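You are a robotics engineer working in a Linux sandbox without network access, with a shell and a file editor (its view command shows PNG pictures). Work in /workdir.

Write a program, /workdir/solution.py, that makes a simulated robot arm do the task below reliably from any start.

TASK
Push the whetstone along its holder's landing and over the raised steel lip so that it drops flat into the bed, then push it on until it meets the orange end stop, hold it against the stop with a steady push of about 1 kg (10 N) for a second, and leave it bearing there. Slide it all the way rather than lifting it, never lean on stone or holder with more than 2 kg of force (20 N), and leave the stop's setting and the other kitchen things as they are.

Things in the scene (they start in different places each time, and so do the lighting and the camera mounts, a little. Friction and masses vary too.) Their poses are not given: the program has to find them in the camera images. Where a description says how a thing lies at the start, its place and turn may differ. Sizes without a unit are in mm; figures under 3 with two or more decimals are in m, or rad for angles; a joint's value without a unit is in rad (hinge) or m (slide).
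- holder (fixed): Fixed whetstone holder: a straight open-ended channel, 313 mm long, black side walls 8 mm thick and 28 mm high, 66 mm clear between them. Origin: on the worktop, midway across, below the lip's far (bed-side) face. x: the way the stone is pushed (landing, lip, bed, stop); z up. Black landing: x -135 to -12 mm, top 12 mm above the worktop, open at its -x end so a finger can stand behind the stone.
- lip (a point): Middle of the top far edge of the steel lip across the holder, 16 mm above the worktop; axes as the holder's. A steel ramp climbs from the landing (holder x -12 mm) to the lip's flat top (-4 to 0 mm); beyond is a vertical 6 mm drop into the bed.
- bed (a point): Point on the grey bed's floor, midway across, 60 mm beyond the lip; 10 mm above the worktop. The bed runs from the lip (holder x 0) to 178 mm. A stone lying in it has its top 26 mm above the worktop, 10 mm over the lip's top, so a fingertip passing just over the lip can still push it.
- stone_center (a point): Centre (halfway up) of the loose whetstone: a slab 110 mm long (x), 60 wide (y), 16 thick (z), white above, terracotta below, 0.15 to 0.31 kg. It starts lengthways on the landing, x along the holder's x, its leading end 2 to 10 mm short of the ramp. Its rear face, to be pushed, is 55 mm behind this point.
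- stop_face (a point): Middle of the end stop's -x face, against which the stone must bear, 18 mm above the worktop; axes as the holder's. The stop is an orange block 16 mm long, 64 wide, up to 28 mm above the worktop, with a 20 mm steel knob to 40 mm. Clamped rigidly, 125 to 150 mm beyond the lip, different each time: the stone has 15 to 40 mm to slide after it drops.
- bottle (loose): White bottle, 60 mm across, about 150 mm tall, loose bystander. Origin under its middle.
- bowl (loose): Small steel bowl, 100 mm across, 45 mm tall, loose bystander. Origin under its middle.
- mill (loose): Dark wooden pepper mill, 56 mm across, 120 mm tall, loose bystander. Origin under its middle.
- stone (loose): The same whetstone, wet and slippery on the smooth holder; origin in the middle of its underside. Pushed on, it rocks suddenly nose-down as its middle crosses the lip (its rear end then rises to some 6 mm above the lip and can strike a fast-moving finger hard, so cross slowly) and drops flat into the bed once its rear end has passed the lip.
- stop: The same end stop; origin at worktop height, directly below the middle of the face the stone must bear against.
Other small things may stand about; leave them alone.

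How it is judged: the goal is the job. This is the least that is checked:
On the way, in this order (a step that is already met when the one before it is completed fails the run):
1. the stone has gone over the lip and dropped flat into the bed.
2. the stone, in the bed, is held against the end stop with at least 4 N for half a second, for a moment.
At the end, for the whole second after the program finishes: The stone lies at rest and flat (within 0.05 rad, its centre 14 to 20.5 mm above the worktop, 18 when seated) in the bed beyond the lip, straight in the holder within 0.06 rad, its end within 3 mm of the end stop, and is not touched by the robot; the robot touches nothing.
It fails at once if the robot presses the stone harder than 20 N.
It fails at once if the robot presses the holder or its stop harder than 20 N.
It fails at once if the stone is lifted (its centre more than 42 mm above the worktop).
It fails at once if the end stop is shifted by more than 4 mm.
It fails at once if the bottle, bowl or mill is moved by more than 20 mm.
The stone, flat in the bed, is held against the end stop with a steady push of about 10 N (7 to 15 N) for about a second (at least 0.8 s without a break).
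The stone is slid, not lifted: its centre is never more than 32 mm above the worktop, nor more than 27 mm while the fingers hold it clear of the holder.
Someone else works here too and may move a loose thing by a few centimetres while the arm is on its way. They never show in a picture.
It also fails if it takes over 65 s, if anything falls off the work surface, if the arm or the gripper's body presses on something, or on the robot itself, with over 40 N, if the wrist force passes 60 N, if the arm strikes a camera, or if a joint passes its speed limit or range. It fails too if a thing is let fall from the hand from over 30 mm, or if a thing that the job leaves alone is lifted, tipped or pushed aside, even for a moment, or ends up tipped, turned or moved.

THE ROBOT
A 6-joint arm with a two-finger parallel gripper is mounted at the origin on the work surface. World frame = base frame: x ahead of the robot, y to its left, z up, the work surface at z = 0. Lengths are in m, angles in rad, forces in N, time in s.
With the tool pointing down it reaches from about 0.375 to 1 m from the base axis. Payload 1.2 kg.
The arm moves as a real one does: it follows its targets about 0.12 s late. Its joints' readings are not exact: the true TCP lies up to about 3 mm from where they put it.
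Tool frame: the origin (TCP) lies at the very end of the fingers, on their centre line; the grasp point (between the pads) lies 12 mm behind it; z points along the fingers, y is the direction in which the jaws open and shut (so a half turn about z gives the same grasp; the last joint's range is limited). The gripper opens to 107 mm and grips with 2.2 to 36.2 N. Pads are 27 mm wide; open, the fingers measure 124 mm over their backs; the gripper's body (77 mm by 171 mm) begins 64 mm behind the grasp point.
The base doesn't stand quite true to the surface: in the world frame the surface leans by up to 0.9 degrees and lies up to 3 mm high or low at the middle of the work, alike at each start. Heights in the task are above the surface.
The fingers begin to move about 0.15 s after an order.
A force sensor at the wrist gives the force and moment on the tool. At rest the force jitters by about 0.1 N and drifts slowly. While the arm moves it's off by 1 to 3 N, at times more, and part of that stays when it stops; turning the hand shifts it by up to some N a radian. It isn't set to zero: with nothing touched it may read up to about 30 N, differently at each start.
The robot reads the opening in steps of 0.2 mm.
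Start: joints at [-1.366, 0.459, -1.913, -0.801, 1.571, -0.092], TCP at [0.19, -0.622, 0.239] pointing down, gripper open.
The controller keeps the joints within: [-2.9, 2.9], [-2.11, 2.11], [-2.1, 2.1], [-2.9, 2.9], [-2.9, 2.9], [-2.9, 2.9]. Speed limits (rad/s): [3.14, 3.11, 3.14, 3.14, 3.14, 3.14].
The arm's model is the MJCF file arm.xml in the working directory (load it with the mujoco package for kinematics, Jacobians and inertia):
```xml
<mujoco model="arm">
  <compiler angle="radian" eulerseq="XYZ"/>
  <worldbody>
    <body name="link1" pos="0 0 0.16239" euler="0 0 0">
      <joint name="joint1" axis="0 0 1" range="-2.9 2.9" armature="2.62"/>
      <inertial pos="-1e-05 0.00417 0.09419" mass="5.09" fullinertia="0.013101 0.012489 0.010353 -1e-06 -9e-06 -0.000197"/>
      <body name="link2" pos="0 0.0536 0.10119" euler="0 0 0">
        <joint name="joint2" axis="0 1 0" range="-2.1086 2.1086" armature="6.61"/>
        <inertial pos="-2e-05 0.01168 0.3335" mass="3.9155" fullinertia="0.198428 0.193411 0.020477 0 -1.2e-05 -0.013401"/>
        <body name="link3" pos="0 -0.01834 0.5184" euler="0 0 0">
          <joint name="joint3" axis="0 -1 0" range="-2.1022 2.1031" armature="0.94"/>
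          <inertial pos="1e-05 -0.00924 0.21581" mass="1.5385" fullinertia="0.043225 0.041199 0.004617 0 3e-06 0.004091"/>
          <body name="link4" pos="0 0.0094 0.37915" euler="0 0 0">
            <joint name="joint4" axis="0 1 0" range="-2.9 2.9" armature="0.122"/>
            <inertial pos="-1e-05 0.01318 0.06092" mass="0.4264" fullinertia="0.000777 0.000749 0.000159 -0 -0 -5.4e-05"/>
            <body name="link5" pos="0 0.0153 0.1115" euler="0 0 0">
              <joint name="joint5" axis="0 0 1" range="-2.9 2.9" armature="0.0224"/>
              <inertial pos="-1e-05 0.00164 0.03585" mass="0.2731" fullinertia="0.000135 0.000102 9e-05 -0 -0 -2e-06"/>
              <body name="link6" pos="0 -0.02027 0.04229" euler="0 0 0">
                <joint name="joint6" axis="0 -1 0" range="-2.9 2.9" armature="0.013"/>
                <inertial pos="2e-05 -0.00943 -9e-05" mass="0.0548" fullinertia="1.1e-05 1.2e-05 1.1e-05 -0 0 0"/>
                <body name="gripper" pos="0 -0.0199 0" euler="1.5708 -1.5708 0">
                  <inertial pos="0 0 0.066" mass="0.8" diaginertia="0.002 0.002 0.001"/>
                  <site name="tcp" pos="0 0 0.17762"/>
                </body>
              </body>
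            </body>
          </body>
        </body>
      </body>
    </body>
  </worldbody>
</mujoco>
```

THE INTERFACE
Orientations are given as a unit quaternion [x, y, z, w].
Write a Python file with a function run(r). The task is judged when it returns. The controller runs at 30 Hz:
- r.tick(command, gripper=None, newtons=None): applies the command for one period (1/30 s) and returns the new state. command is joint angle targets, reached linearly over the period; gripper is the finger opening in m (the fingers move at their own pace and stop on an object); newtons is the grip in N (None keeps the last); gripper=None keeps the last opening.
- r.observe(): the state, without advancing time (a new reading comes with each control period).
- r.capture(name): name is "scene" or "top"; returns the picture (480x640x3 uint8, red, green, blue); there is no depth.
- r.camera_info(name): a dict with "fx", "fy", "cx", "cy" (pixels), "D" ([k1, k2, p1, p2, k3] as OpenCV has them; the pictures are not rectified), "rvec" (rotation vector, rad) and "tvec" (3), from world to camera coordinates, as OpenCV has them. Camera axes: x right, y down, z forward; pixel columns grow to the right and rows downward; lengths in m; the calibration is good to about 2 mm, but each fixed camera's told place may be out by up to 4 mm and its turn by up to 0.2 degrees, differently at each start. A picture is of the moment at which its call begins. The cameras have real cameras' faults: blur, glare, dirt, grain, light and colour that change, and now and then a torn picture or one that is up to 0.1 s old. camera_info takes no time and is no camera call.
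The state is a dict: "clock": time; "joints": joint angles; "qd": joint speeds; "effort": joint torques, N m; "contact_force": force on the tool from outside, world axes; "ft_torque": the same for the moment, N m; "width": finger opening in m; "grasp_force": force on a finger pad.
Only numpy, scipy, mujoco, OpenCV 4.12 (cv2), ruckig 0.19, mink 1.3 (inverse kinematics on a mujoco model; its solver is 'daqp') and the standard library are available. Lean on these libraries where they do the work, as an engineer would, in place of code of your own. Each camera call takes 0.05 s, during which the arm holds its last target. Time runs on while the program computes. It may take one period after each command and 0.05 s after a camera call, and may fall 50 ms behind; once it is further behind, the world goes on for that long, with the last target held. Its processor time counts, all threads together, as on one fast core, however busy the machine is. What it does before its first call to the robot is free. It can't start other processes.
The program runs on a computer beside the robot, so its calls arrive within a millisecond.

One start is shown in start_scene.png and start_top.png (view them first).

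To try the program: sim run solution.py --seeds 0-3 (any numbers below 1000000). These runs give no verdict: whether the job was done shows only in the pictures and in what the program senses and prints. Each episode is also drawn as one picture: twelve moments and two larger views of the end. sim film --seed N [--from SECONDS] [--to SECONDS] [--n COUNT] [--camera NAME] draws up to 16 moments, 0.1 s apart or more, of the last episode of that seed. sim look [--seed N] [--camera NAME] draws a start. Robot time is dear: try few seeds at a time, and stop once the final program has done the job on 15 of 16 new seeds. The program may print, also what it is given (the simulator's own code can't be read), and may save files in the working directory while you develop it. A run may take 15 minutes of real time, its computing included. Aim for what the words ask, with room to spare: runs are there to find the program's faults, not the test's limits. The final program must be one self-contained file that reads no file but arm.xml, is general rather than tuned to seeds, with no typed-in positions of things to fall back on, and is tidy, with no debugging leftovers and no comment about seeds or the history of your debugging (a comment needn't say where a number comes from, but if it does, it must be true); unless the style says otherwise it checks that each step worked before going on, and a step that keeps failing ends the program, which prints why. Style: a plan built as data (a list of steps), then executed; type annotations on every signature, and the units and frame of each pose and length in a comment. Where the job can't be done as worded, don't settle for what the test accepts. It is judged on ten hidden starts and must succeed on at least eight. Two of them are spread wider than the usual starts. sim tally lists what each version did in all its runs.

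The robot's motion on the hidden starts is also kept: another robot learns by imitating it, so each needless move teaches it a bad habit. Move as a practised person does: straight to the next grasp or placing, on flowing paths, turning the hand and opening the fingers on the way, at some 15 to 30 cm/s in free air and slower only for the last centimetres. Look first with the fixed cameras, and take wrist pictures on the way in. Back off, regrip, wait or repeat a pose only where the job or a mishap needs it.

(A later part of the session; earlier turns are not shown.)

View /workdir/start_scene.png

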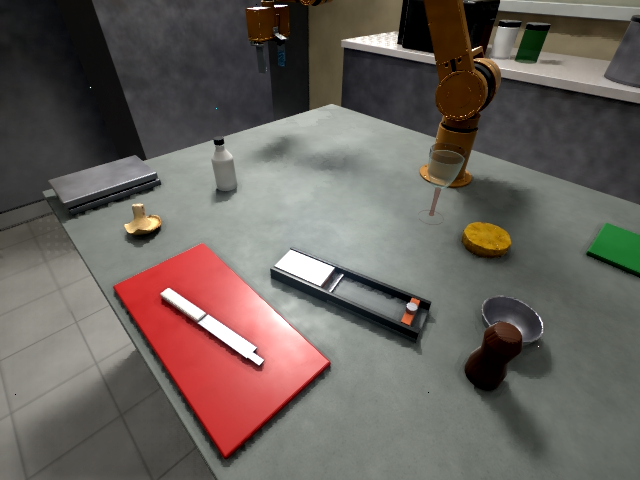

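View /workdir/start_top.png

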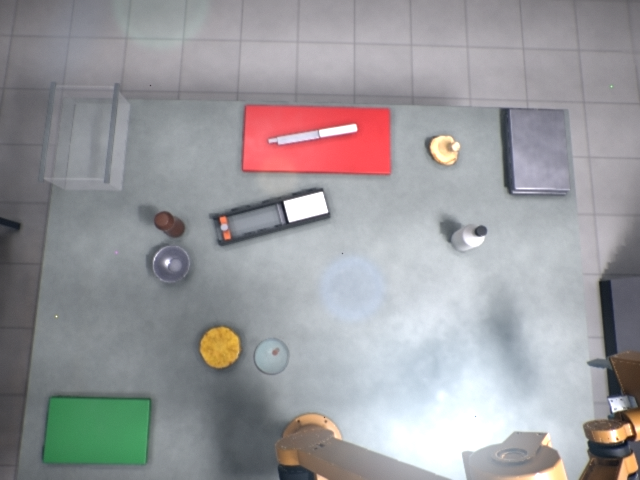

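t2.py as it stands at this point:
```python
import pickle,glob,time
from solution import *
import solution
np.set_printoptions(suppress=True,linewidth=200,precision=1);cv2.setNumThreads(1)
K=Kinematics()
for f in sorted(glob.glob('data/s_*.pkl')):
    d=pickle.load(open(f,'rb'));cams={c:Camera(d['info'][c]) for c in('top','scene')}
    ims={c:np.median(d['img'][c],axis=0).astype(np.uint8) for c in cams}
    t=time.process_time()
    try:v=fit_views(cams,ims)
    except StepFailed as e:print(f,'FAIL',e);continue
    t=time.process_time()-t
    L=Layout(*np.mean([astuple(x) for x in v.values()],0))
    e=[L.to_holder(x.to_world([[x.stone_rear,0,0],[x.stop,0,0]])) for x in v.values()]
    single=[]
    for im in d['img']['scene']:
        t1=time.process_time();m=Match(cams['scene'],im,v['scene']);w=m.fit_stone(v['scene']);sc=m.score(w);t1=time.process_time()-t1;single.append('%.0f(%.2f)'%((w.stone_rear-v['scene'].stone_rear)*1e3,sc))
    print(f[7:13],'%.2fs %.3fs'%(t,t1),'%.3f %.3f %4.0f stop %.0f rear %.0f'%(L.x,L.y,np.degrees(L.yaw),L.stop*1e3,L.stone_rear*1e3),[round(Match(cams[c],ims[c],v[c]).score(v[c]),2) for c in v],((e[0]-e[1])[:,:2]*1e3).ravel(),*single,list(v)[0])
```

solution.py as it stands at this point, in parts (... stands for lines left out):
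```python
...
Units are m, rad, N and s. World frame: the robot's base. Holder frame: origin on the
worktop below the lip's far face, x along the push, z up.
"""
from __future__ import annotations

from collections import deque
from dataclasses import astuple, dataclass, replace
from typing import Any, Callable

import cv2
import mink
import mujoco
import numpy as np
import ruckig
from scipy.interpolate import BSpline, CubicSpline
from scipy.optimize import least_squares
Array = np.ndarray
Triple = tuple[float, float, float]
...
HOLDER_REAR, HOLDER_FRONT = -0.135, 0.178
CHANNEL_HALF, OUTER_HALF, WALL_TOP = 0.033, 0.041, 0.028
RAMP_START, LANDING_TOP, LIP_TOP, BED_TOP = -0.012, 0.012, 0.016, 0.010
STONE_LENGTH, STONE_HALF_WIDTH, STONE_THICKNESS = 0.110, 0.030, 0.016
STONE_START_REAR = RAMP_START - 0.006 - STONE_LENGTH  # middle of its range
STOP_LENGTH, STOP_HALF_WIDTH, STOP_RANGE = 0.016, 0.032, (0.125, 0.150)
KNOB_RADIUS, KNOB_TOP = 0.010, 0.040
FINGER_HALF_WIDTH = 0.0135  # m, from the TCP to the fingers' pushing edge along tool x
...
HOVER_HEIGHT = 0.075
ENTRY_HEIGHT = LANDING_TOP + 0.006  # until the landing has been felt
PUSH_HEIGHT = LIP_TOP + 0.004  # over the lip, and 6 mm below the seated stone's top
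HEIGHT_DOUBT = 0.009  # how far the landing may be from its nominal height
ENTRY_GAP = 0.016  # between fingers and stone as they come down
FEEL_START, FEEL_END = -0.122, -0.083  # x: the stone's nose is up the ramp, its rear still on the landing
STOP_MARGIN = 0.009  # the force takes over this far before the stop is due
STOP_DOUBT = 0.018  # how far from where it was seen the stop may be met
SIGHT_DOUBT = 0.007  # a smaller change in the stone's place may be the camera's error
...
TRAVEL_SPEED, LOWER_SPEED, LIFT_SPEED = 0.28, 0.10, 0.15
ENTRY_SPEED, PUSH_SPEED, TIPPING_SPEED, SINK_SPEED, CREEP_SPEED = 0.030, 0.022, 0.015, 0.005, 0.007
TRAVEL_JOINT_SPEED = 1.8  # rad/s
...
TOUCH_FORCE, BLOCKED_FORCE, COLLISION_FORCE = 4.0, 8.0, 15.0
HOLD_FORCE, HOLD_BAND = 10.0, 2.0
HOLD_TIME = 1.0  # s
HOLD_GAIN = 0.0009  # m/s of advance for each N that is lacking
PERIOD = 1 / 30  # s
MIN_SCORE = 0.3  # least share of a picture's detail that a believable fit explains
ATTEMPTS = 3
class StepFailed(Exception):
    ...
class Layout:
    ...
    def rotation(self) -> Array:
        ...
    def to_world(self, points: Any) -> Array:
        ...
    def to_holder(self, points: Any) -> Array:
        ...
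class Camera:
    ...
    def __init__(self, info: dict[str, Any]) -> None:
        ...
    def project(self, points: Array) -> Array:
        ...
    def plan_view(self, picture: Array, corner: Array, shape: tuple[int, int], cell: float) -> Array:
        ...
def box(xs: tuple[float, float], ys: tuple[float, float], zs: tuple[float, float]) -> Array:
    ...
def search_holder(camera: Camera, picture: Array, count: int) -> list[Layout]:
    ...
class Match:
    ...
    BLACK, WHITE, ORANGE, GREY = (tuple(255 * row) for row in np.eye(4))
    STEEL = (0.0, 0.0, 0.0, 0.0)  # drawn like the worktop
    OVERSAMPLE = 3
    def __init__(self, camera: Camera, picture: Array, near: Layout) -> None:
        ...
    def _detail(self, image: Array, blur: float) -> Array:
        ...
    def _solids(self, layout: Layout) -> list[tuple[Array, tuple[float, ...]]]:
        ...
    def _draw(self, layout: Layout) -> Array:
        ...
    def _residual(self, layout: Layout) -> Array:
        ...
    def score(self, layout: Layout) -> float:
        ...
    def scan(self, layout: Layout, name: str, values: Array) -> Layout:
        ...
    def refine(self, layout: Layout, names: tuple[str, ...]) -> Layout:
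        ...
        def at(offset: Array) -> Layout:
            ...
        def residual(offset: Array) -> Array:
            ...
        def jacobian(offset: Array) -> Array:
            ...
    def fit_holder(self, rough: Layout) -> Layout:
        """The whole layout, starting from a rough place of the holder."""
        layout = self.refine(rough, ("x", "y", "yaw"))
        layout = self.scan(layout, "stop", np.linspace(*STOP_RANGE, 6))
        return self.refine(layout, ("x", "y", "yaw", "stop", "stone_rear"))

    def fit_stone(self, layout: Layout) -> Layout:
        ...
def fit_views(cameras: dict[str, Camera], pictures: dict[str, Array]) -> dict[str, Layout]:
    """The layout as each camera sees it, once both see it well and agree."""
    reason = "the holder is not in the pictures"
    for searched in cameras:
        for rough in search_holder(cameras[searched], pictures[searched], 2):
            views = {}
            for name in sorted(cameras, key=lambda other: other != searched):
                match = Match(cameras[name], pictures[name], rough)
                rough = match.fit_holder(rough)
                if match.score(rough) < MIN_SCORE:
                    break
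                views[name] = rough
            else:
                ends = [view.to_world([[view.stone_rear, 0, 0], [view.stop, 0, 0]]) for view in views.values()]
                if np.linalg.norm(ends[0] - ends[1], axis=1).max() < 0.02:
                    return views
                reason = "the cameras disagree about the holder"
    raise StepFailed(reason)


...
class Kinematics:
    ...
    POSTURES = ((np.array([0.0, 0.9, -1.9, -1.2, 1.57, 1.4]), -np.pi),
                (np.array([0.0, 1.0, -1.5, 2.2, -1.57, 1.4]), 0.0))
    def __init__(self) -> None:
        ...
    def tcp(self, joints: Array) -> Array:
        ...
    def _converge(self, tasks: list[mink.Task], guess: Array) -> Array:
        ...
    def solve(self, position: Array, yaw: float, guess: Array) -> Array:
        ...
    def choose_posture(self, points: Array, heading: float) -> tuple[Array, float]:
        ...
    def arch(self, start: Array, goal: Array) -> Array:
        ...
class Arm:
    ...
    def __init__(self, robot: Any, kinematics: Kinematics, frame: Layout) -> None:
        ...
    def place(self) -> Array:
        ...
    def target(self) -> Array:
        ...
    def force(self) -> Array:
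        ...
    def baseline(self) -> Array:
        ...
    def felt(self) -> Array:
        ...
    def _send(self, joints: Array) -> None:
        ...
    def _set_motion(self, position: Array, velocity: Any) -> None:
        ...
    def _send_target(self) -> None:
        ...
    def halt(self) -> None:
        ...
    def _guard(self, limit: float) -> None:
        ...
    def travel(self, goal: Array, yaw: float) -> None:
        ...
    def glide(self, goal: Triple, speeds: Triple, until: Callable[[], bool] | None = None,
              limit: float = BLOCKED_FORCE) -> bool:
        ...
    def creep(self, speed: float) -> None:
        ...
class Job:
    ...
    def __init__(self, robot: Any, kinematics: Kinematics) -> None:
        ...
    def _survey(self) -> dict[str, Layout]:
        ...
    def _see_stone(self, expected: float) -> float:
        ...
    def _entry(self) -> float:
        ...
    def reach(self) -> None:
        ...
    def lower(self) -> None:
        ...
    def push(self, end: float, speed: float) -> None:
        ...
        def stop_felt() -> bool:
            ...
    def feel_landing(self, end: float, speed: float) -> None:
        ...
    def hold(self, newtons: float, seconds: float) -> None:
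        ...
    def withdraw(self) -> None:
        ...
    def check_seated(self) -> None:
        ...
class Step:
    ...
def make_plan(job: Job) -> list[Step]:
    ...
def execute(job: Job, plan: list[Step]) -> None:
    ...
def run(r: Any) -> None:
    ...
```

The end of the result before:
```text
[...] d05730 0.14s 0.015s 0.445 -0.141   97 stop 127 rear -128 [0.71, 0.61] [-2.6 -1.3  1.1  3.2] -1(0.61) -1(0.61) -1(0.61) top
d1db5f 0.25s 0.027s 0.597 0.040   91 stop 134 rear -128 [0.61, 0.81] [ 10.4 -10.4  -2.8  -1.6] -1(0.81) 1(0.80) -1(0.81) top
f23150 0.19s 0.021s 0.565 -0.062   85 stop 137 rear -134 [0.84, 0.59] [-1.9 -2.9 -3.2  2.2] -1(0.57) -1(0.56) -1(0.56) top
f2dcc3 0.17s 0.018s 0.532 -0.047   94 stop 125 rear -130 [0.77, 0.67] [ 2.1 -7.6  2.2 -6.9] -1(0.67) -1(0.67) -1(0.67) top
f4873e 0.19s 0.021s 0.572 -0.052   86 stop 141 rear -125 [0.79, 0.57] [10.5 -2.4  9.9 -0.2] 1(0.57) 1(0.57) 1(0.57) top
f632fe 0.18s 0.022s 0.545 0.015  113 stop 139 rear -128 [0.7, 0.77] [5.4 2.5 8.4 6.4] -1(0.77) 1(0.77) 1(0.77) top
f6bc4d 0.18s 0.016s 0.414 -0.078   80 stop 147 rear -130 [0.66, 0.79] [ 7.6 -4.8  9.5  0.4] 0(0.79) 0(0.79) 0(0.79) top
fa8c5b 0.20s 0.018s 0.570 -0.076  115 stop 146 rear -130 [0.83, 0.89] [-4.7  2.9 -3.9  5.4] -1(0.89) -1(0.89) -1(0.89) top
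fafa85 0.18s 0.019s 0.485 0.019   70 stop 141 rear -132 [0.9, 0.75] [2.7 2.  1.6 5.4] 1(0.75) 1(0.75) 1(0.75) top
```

```bash
cd /workdir; cat > t3.py <<'E'
import pickle
from solution import *
d=pickle.load(open('data/s_4dcfa0.pkl','rb'));cams={c:Camera(d['info'][c]) for c in('top','scene')}
ims={c:np.median(d['img'][c],axis=0).astype(np.uint8) for c in cams}
for s in cams:
  for r in search_holder(cams[s],ims[s],3):
    print(s,np.round(astuple(r),3))
    for c in cams:
        m=Match(cams[c],ims[c],r);v=m.fit_holder(r);print('    ',c,np.round(astuple(v),3),m.score(v))
rows=[np.hstack([ims['top'],ims['scene'],pickle.load(open('data/s_d1db5f.pkl','rb'))['img']['top'][0]])]
for l in(('1e1829','21f57f','2372be'),('d05730','a27cb7','08479b')):
    rows.append(np.hstack([pickle.load(open(f'data/s_{n}.pkl','rb'))['img']['top'][0] for n in l]))
cv2.imwrite('pics/x.png',np.vstack(rows)[...,::-1])
E
python t3.py
```

View /workdir/pics/x.png

```text
top [ 0.625  0.05   1.606  0.138 -0.128]
     top [ 0.626  0.054  1.579  0.127 -0.131] 0.8233021195776171
     scene [ 0.62   0.042  1.565  0.147 -0.116] 0.1649753833004073
top [ 0.625  0.07   4.747  0.138 -0.128]
     top [ 0.626  0.078  4.73   0.156 -0.12 ] 0.624502415392843
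     scene [ 0.636  0.07   4.695  0.162 -0.129] 0.22220425759411588
top [ 0.635 -0.095  4.817  0.138 -0.128]
     top [ 0.628 -0.093  4.732  0.158 -0.126] 0.5701724532152888
     scene [ 0.635 -0.097  4.719  0.154 -0.134] 0.3539451314623048
scene [ 0.64   0.06   1.536  0.138 -0.128]
     top [ 0.642  0.065  1.582  0.136 -0.131] 0.23654691860294397
     scene [ 0.637  0.057  1.557  0.127 -0.129] 0.643871657667657
scene [ 0.645  0.115  4.677  0.138 -0.128]
     top [ 0.641  0.118  4.731  0.127 -0.123] 0.18631706607188372
     scene [ 0.64   0.106  4.67   0.121 -0.133] 0.33231893705518195
scene [ 0.64   0.045  4.608  0.138 -0.128]
     top [ 0.626  0.047  4.73   0.125 -0.128] 0.46926074162607473
     scene [ 0.639  0.043  4.652  0.15  -0.128] 0.18716969367323236
```

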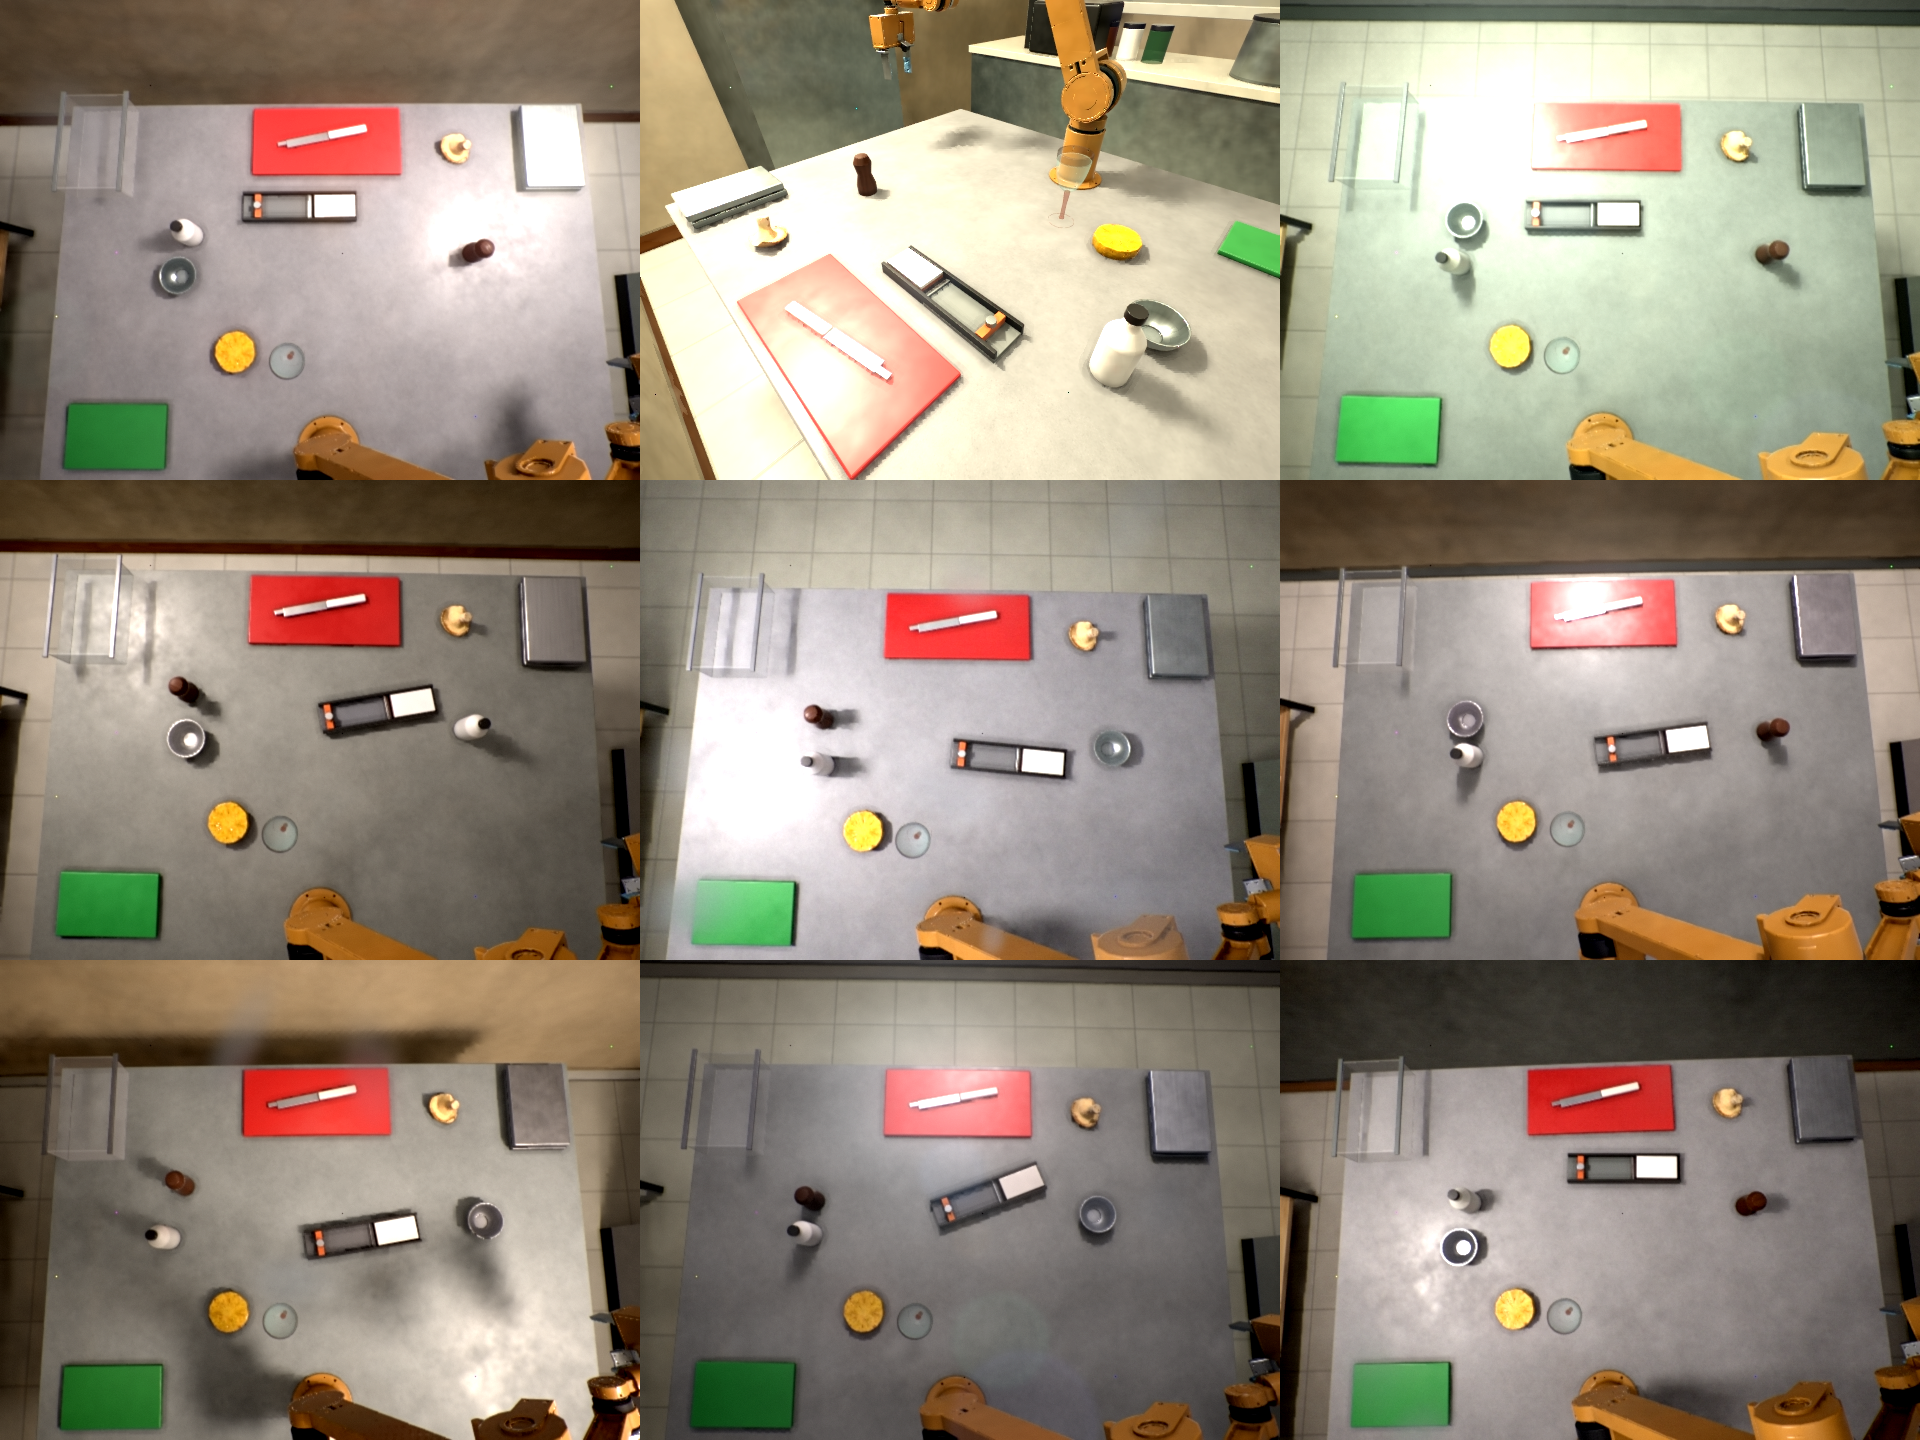

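```bash
cd /workdir; python - <<'E'
s=open('solution.py').read()
def rep(a,b):
    global s
    assert s.count(a)==1,a
    s=s.replace(a,b)
rep('''        layout = self.refine(rough, ("x", "y", "yaw"))
''','''        sideways = rough.to_world([(0.0, y, 0.0) for y in np.arange(-4, 5) * 0.004])
        layout = max((replace(rough, x=x, y=y) for x, y, _ in sideways), key=self.score)
        layout = self.refine(layout, ("x", "y", "yaw"))
''')
a=s.index('    reason = "the holder is not');b=s.index('# ----',a)
s=s[:a]+'''    def fit(name: str, rough: Layout) -> tuple[float, Layout]:
        match = Match(cameras[name], pictures[name], rough)
        layout = match.fit_holder(rough)
        return match.score(layout), layout

    for first, second in permutations(cameras):
        candidates = search_holder(cameras[first], pictures[first], 2)
        score, view = max((fit(first, rough) for rough in candidates), key=lambda item: item[0])
        other_score, other_view = fit(second, view)
        ends = [v.to_world([(v.stone_rear, 0, 0), (v.stop, 0, 0)]) for v in (view, other_view)]
        if min(score, other_score) >= MIN_SCORE and np.linalg.norm(ends[0] - ends[1], axis=1).max() < 0.025:
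            return {first: view, second: other_view}
    raise StepFailed("the cameras do not both show it in one place")


'''+s[b:]
rep("from typing import","from itertools import permutations\nfrom typing import")
open('solution.py','w').write(s)
E
OMP_NUM_THREADS=1 python t2.py | cut -c1-110
cat > t4.py <<'E'
import pickle,glob
from solution import *
K=Kinematics();T=[]
def pose(q):
    K.tcp(q);return K.configuration.get_transform_frame_to_world("tcp","site").as_matrix()
def draw(im,cam,q,z=6,half=(70,70)):
    P=pose(q);im=cv2.resize(im,None,fx=z,fy=z,interpolation=cv2.INTER_CUBIC)
    B=box((-.0385,.0385),(-.0855,.0855),(-.076,-.17))
    px=((cam.project(B@P[:3,:3].T+P[:3,3])+.5)*z).astype(int)
    for i in range(8):
        for k in(1,2,4):
            if not i&k:cv2.line(im,tuple(px[i]),tuple(px[i|k]),(0,255,0),1)
    for x in(-.06,-.08,-.1):
        cv2.circle(im,tuple(((cam.project(np.array([[x,0,-.09]])@P[:3,:3].T+P[:3,3])[0]+.5)*z).astype(int)),3,(255,0,0),-1)
    u,v=px.mean(0).astype(int);im=np.pad(im,((300,300),(300,300),(0,0)));return im[v:v+600,u:u+600]
for f in['data/r_1127155.pkl','data/r_1124566.pkl','data/r_1127867.pkl']:
    d=pickle.load(open(f,'rb'));cam=Camera(d['info']['scene']);g=d['log']
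    T.append(np.vstack([draw(d['pics'][4][2],cam,g[0,8:14]),draw(d['pics'][-1][2],cam,g[-1,8:14],4)]))
cv2.imwrite('pics/x.png',np.hstack(T)[...,::-1])
E
python t4.py
```

View /workdir/pics/x.png

```bash
cd /workdir; cat > t5.py <<'E'
import pickle,glob
from solution import *
T=[]
for f in sorted(glob.glob('data/s_*.pkl')):
    d=pickle.load(open(f,'rb'));cam=Camera(d['info']['top'])
    p=cam.plan_view(d['img']['top'][0],np.array([.35,-.55]),(140,160),.0025)
    for y in(-.5,-.4,-.3):cv2.line(p,(0,int((y+.55)/.0025)),(140,int((y+.55)/.0025)),(0,200,0),1)
    p[:,0]=0;T.append(p)
cv2.imwrite('pics/y.png',np.vstack([np.hstack(T[i:i+13]) for i in range(0,52,13)])[...,::-1])
E
python t5.py
```

View /workdir/pics/y.png

```text
067c11 0.28s 0.033s 0.593 0.110   83 stop 138 rear -130 [0.55, 0.7] [ 0.1 -6.8  0.9  3.1] -1(0.69) -1(0.70) -1
08479b 0.25s 0.021s 0.621 -0.086   88 stop 134 rear -122 [0.87, 0.81] [-3.  -1.5  0.   0.7] 1(0.81) -1(0.83) -
08b5c3 0.27s 0.019s 0.521 -0.017   72 stop 137 rear -127 [0.72, 0.7] [-2.4 -2.2 -1.6 -1.8] -0(0.70) -0(0.70) -
08da1f 0.33s 0.020s 0.496 0.046   65 stop 135 rear -130 [0.69, 0.82] [5.3 1.9 7.6 5.2] 1(0.82) 1(0.82) 1(0.82)
0a9725 0.29s 0.026s 0.610 0.041  109 stop 147 rear -128 [0.77, 0.52] [ 7.4 -0.6  8.8  9.1] -0(0.52) -0(0.52) -
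0c0596 0.31s 0.020s 0.508 0.018   69 stop 135 rear -123 [0.83, 0.77] [-5.8 -5.6  0.6 -3.1] 1(0.77) -1(0.77) 1(
1262ff 0.33s 0.026s 0.475 0.159  115 stop 138 rear -132 [0.52, 0.72] [-5.8 -0.5 -6.4  8. ] 0(0.72) 0(0.72) 0(0
14fa1c 0.25s 0.022s 0.593 -0.088   97 stop 148 rear -130 [0.8, 0.63] [-0.6 -4.3 -1.8  1.7] 1(0.63) 1(0.63) 1(0
19aef8 0.39s 0.035s 0.532 0.154   76 stop 147 rear -128 [0.63, 0.78] [-1.4 -1.3  0.4  5.6] -1(0.78) -1(0.78) -
1d632a 0.30s 0.026s 0.630 0.031  102 stop 135 rear -129 [0.83, 0.55] [-5.4 -8.7 -5.5 -4.7] -0(0.55) -0(0.54) -
1e1829 0.27s 0.017s 0.553 -0.170  101 stop 147 rear -127 [0.7, 0.85] [-6.2  0.8 -5.7  5.2] -0(0.85) -0(0.85) -
1f1c48 0.22s 0.019s 0.452 0.008   83 stop 129 rear -129 [0.66, 0.68] [ 5.6 -1.   5.2  3.2] 1(0.68) 1(0.68) 1(0
1f8578 0.33s 0.024s 0.616 -0.016  104 stop 127 rear -124 [0.8, 0.75] [-6.3 -6.1 -2.3 -3.4] -1(0.75) -1(0.75) -
21f57f 0.22s 0.015s 0.440 -0.167   85 stop 144 rear -123 [0.84, 0.88] [ 1.9 -6.6  5.  -4. ] -0(0.88) -0(0.88) 
23109a 0.28s 0.023s 0.585 0.019  104 stop 129 rear -131 [0.85, 0.78] [-4.5 -2.1 -3.2  2.6] -1(0.78) -1(0.78) -
2372be 0.25s 0.015s 0.447 -0.149   97 stop 125 rear -130 [0.65, 0.81] [ 6.  -4.   5.6  3. ] -1(0.81) -1(0.81) 
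266889 0.30s 0.028s 0.569 0.110   67 stop 147 rear -129 [0.79, 0.49] [ 1.9 -0.6 -0.5  1.8] 1(0.48) -1(0.49) 1(
2eb900 0.35s 0.022s 0.465 0.140  113 stop 138 rear -124 [0.75, 0.83] [-0.4  0.2  1.9  4.4] 0(0.83) 0(0.81) 0(0
329988 0.31s 0.029s 0.605 0.118  110 stop 151 rear -124 [0.71, 0.81] [-1.7 -3.6  1.4  2.3] -0(0.81) -0(0.81) -
3d6e68 0.29s 0.029s 0.578 0.100   75 stop 140 rear -124 [0.72, 0.56] [-1.7 -0.9  4.1  1. ] 1(0.56) 1(0.56) 1(0
3e8218 0.29s 0.027s 0.582 0.065   71 stop 141 rear -133 [0.84, 0.48] [-5.1  5.  -5.5  9.7] 0(0.47) 0(0.48) 0(0
46c69b 0.27s 0.023s 0.491 0.028   94 stop 144 rear -131 [0.63, 0.8] [-3.3 -0.6 -1.1  5.2] -0(0.80) -0(0.80) -0
4dcfa0 0.28s 0.043s 0.631 0.056   90 stop 127 rear -130 [0.83, 0.64] [-4.9  7.5 -2.5 13.3] 0(0.63) 0(0.64) 0(0
4eeabc 0.30s 0.026s 0.552 0.081   73 stop 137 rear -129 [0.86, 0.63] [-0.2 -0.3  3.8  3.5] -1(0.63) -1(0.63) -
5232ec 0.31s 0.016s 0.457 -0.009  113 stop 128 rear -124 [0.66, 0.79] [-2.9 -4.  -1.5  0.2] -0(0.79) -0(0.79) 
5c3599 0.37s 0.030s 0.494 0.133   78 stop 132 rear -126 [0.73, 0.67] [-1.  -0.1  2.8  1.7] 1(0.65) 1(0.65) -1(
748cc7 0.29s 0.027s 0.498 0.097   94 stop 143 rear -124 [0.83, 0.78] [-3.8  0.7  1.9  3.9] 0(0.78) 0(0.78) 0(0
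7651ce 0.29s 0.024s 0.515 -0.125  245 stop 144 rear -136 [0.76, 0.54] [-8.5  7.1 20.2  9.6] -0(0.52) -0(0.52) 
7f8a64 0.33s 0.029s 0.483 0.141   81 stop 140 rear -128 [0.86, 0.65] [-7.5 -1.4 -8.8  1.6] 1(0.65) 1(0.65) 1(0
8a70fb 0.27s 0.017s 0.461 -0.046  108 stop 143 rear -123 [0.56, 0.76] [ 7.3 -6.2 11.7 -2.2] 0(0.76) 0(0.76) 0(
8b5184 0.22s 0.023s 0.615 -0.024   94 stop 149 rear -132 [0.8, 0.5] [ 0.1  6.  -2.1  8.1] -0(0.50) -0(0.50) -0
99de46 0.31s 0.023s 0.443 0.064   82 stop 143 rear -124 [0.65, 0.61] [-1.   1.2  0.8  5.2] 0(0.60) 0(0.61) 0(0
9a4b42 0.27s 0.023s 0.539 -0.005   74 stop 146 rear -131 [0.52, 0.83] [ 5.4 -5.6  7.3  3.7] -0(0.83) -0(0.83) 
a1ef3e 0.32s 0.022s 0.446 0.023   75 stop 150 rear -121 [0.67, 0.83] [-8.9  4.1 -2.5 10.4] 0(0.83) 0(0.84) 0(0
a27cb7 0.35s 0.018s 0.567 -0.105  112 stop 130 rear -133 [0.69, 0.81] [ 3.1 -5.6  2.1 -0.9] 1(0.80) 1(0.80) 1(
a62540 0.32s 0.019s 0.536 -0.018   66 stop 145 rear -124 [0.69, 0.63] [ 0.4 -4.9 -1.2 -4. ] -1(0.62) -1(0.62) 
aab279 0.21s 0.012s 0.538 -0.236  248 stop 130 rear -128 [0.64, 0.56] [-3.3  6.2 -3.3  3. ] 0(0.56) 0(0.56) 0(
ad1876 0.30s 0.020s 0.490 0.045   65 stop 148 rear -134 [0.64, 0.43] [ 3.1  0.4 -0.   7.5] -0(0.43) -0(0.43) -
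adcfe6 0.24s 0.028s 0.566 -0.110   83 stop 130 rear -126 [0.71, 0.69] [ 6.5 -2.3  5.4 -2.5] 0(0.69) 0(0.69) 0(
b56814 0.26s 0.023s 0.576 0.005   94 stop 131 rear -127 [0.71, 0.77] [-8.2  2.5 -6.   7.9] 0(0.77) 0(0.77) 0(0
bc570c 0.30s 0.017s 0.432 0.035  107 stop 130 rear -133 [0.73, 0.77] [ 7.4 -2.5  7.2  2.9] -1(0.77) -1(0.77) -
bfcdc3 0.25s 0.019s 0.568 -0.093  102 stop 128 rear -129 [0.77, 0.75] [-5.2  3.4 -4.2  5. ] 0(0.75) 0(0.75) 0(
c1158e 0.32s 0.021s 0.498 0.043  104 stop 127 rear -125 [0.79, 0.6] [-1.6  5.1  1.4  7.3] 1(0.60) 1(0.60) 1(0.
d05730 0.25s 0.015s 0.445 -0.141   97 stop 127 rear -129 [0.71, 0.61] [-2.1 -1.8  0.8  3.5] 0(0.61) 0(0.61) 0(
d1db5f 0.31s 0.028s 0.597 0.040   91 stop 134 rear -128 [0.61, 0.81] [ 10.4 -10.5  -2.8  -1.4] -1(0.81) 1(0.80
f23150 0.27s 0.021s 0.565 -0.062   85 stop 137 rear -134 [0.84, 0.59] [-1.9 -2.9 -3.2  2.2] -1(0.57) -1(0.56) 
f2dcc3 0.24s 0.020s 0.532 -0.047   95 stop 125 rear -130 [0.77, 0.67] [ 2.  -7.2  2.  -7.2] -1(0.67) -1(0.67) 
f4873e 0.29s 0.022s 0.572 -0.052   86 stop 141 rear -125 [0.79, 0.57] [10.5 -2.4  9.9 -0.2] 1(0.57) 1(0.57) 1(
f632fe 0.29s 0.023s 0.545 0.015  113 stop 139 rear -128 [0.7, 0.77] [4.5 2.5 7.7 6.4] -1(0.77) -1(0.77) -1(0.7
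f6bc4d 0.27s 0.016s 0.414 -0.079   80 stop 148 rear -129 [0.66, 0.79] [ 7.4 -4.7  9.5  0.3] -0(0.79) -0(0.79) 
fa8c5b 0.32s 0.018s 0.570 -0.076  115 stop 145 rear -130 [0.83, 0.89] [-4.6  3.  -3.9  5.4] -1(0.89) -1(0.89) 
fafa85 0.32s 0.020s 0.485 0.019   70 stop 141 rear -132 [0.9, 0.75] [2.7 1.9 1.3 5.3] -1(0.75) -1(0.75) -1(0.7
```

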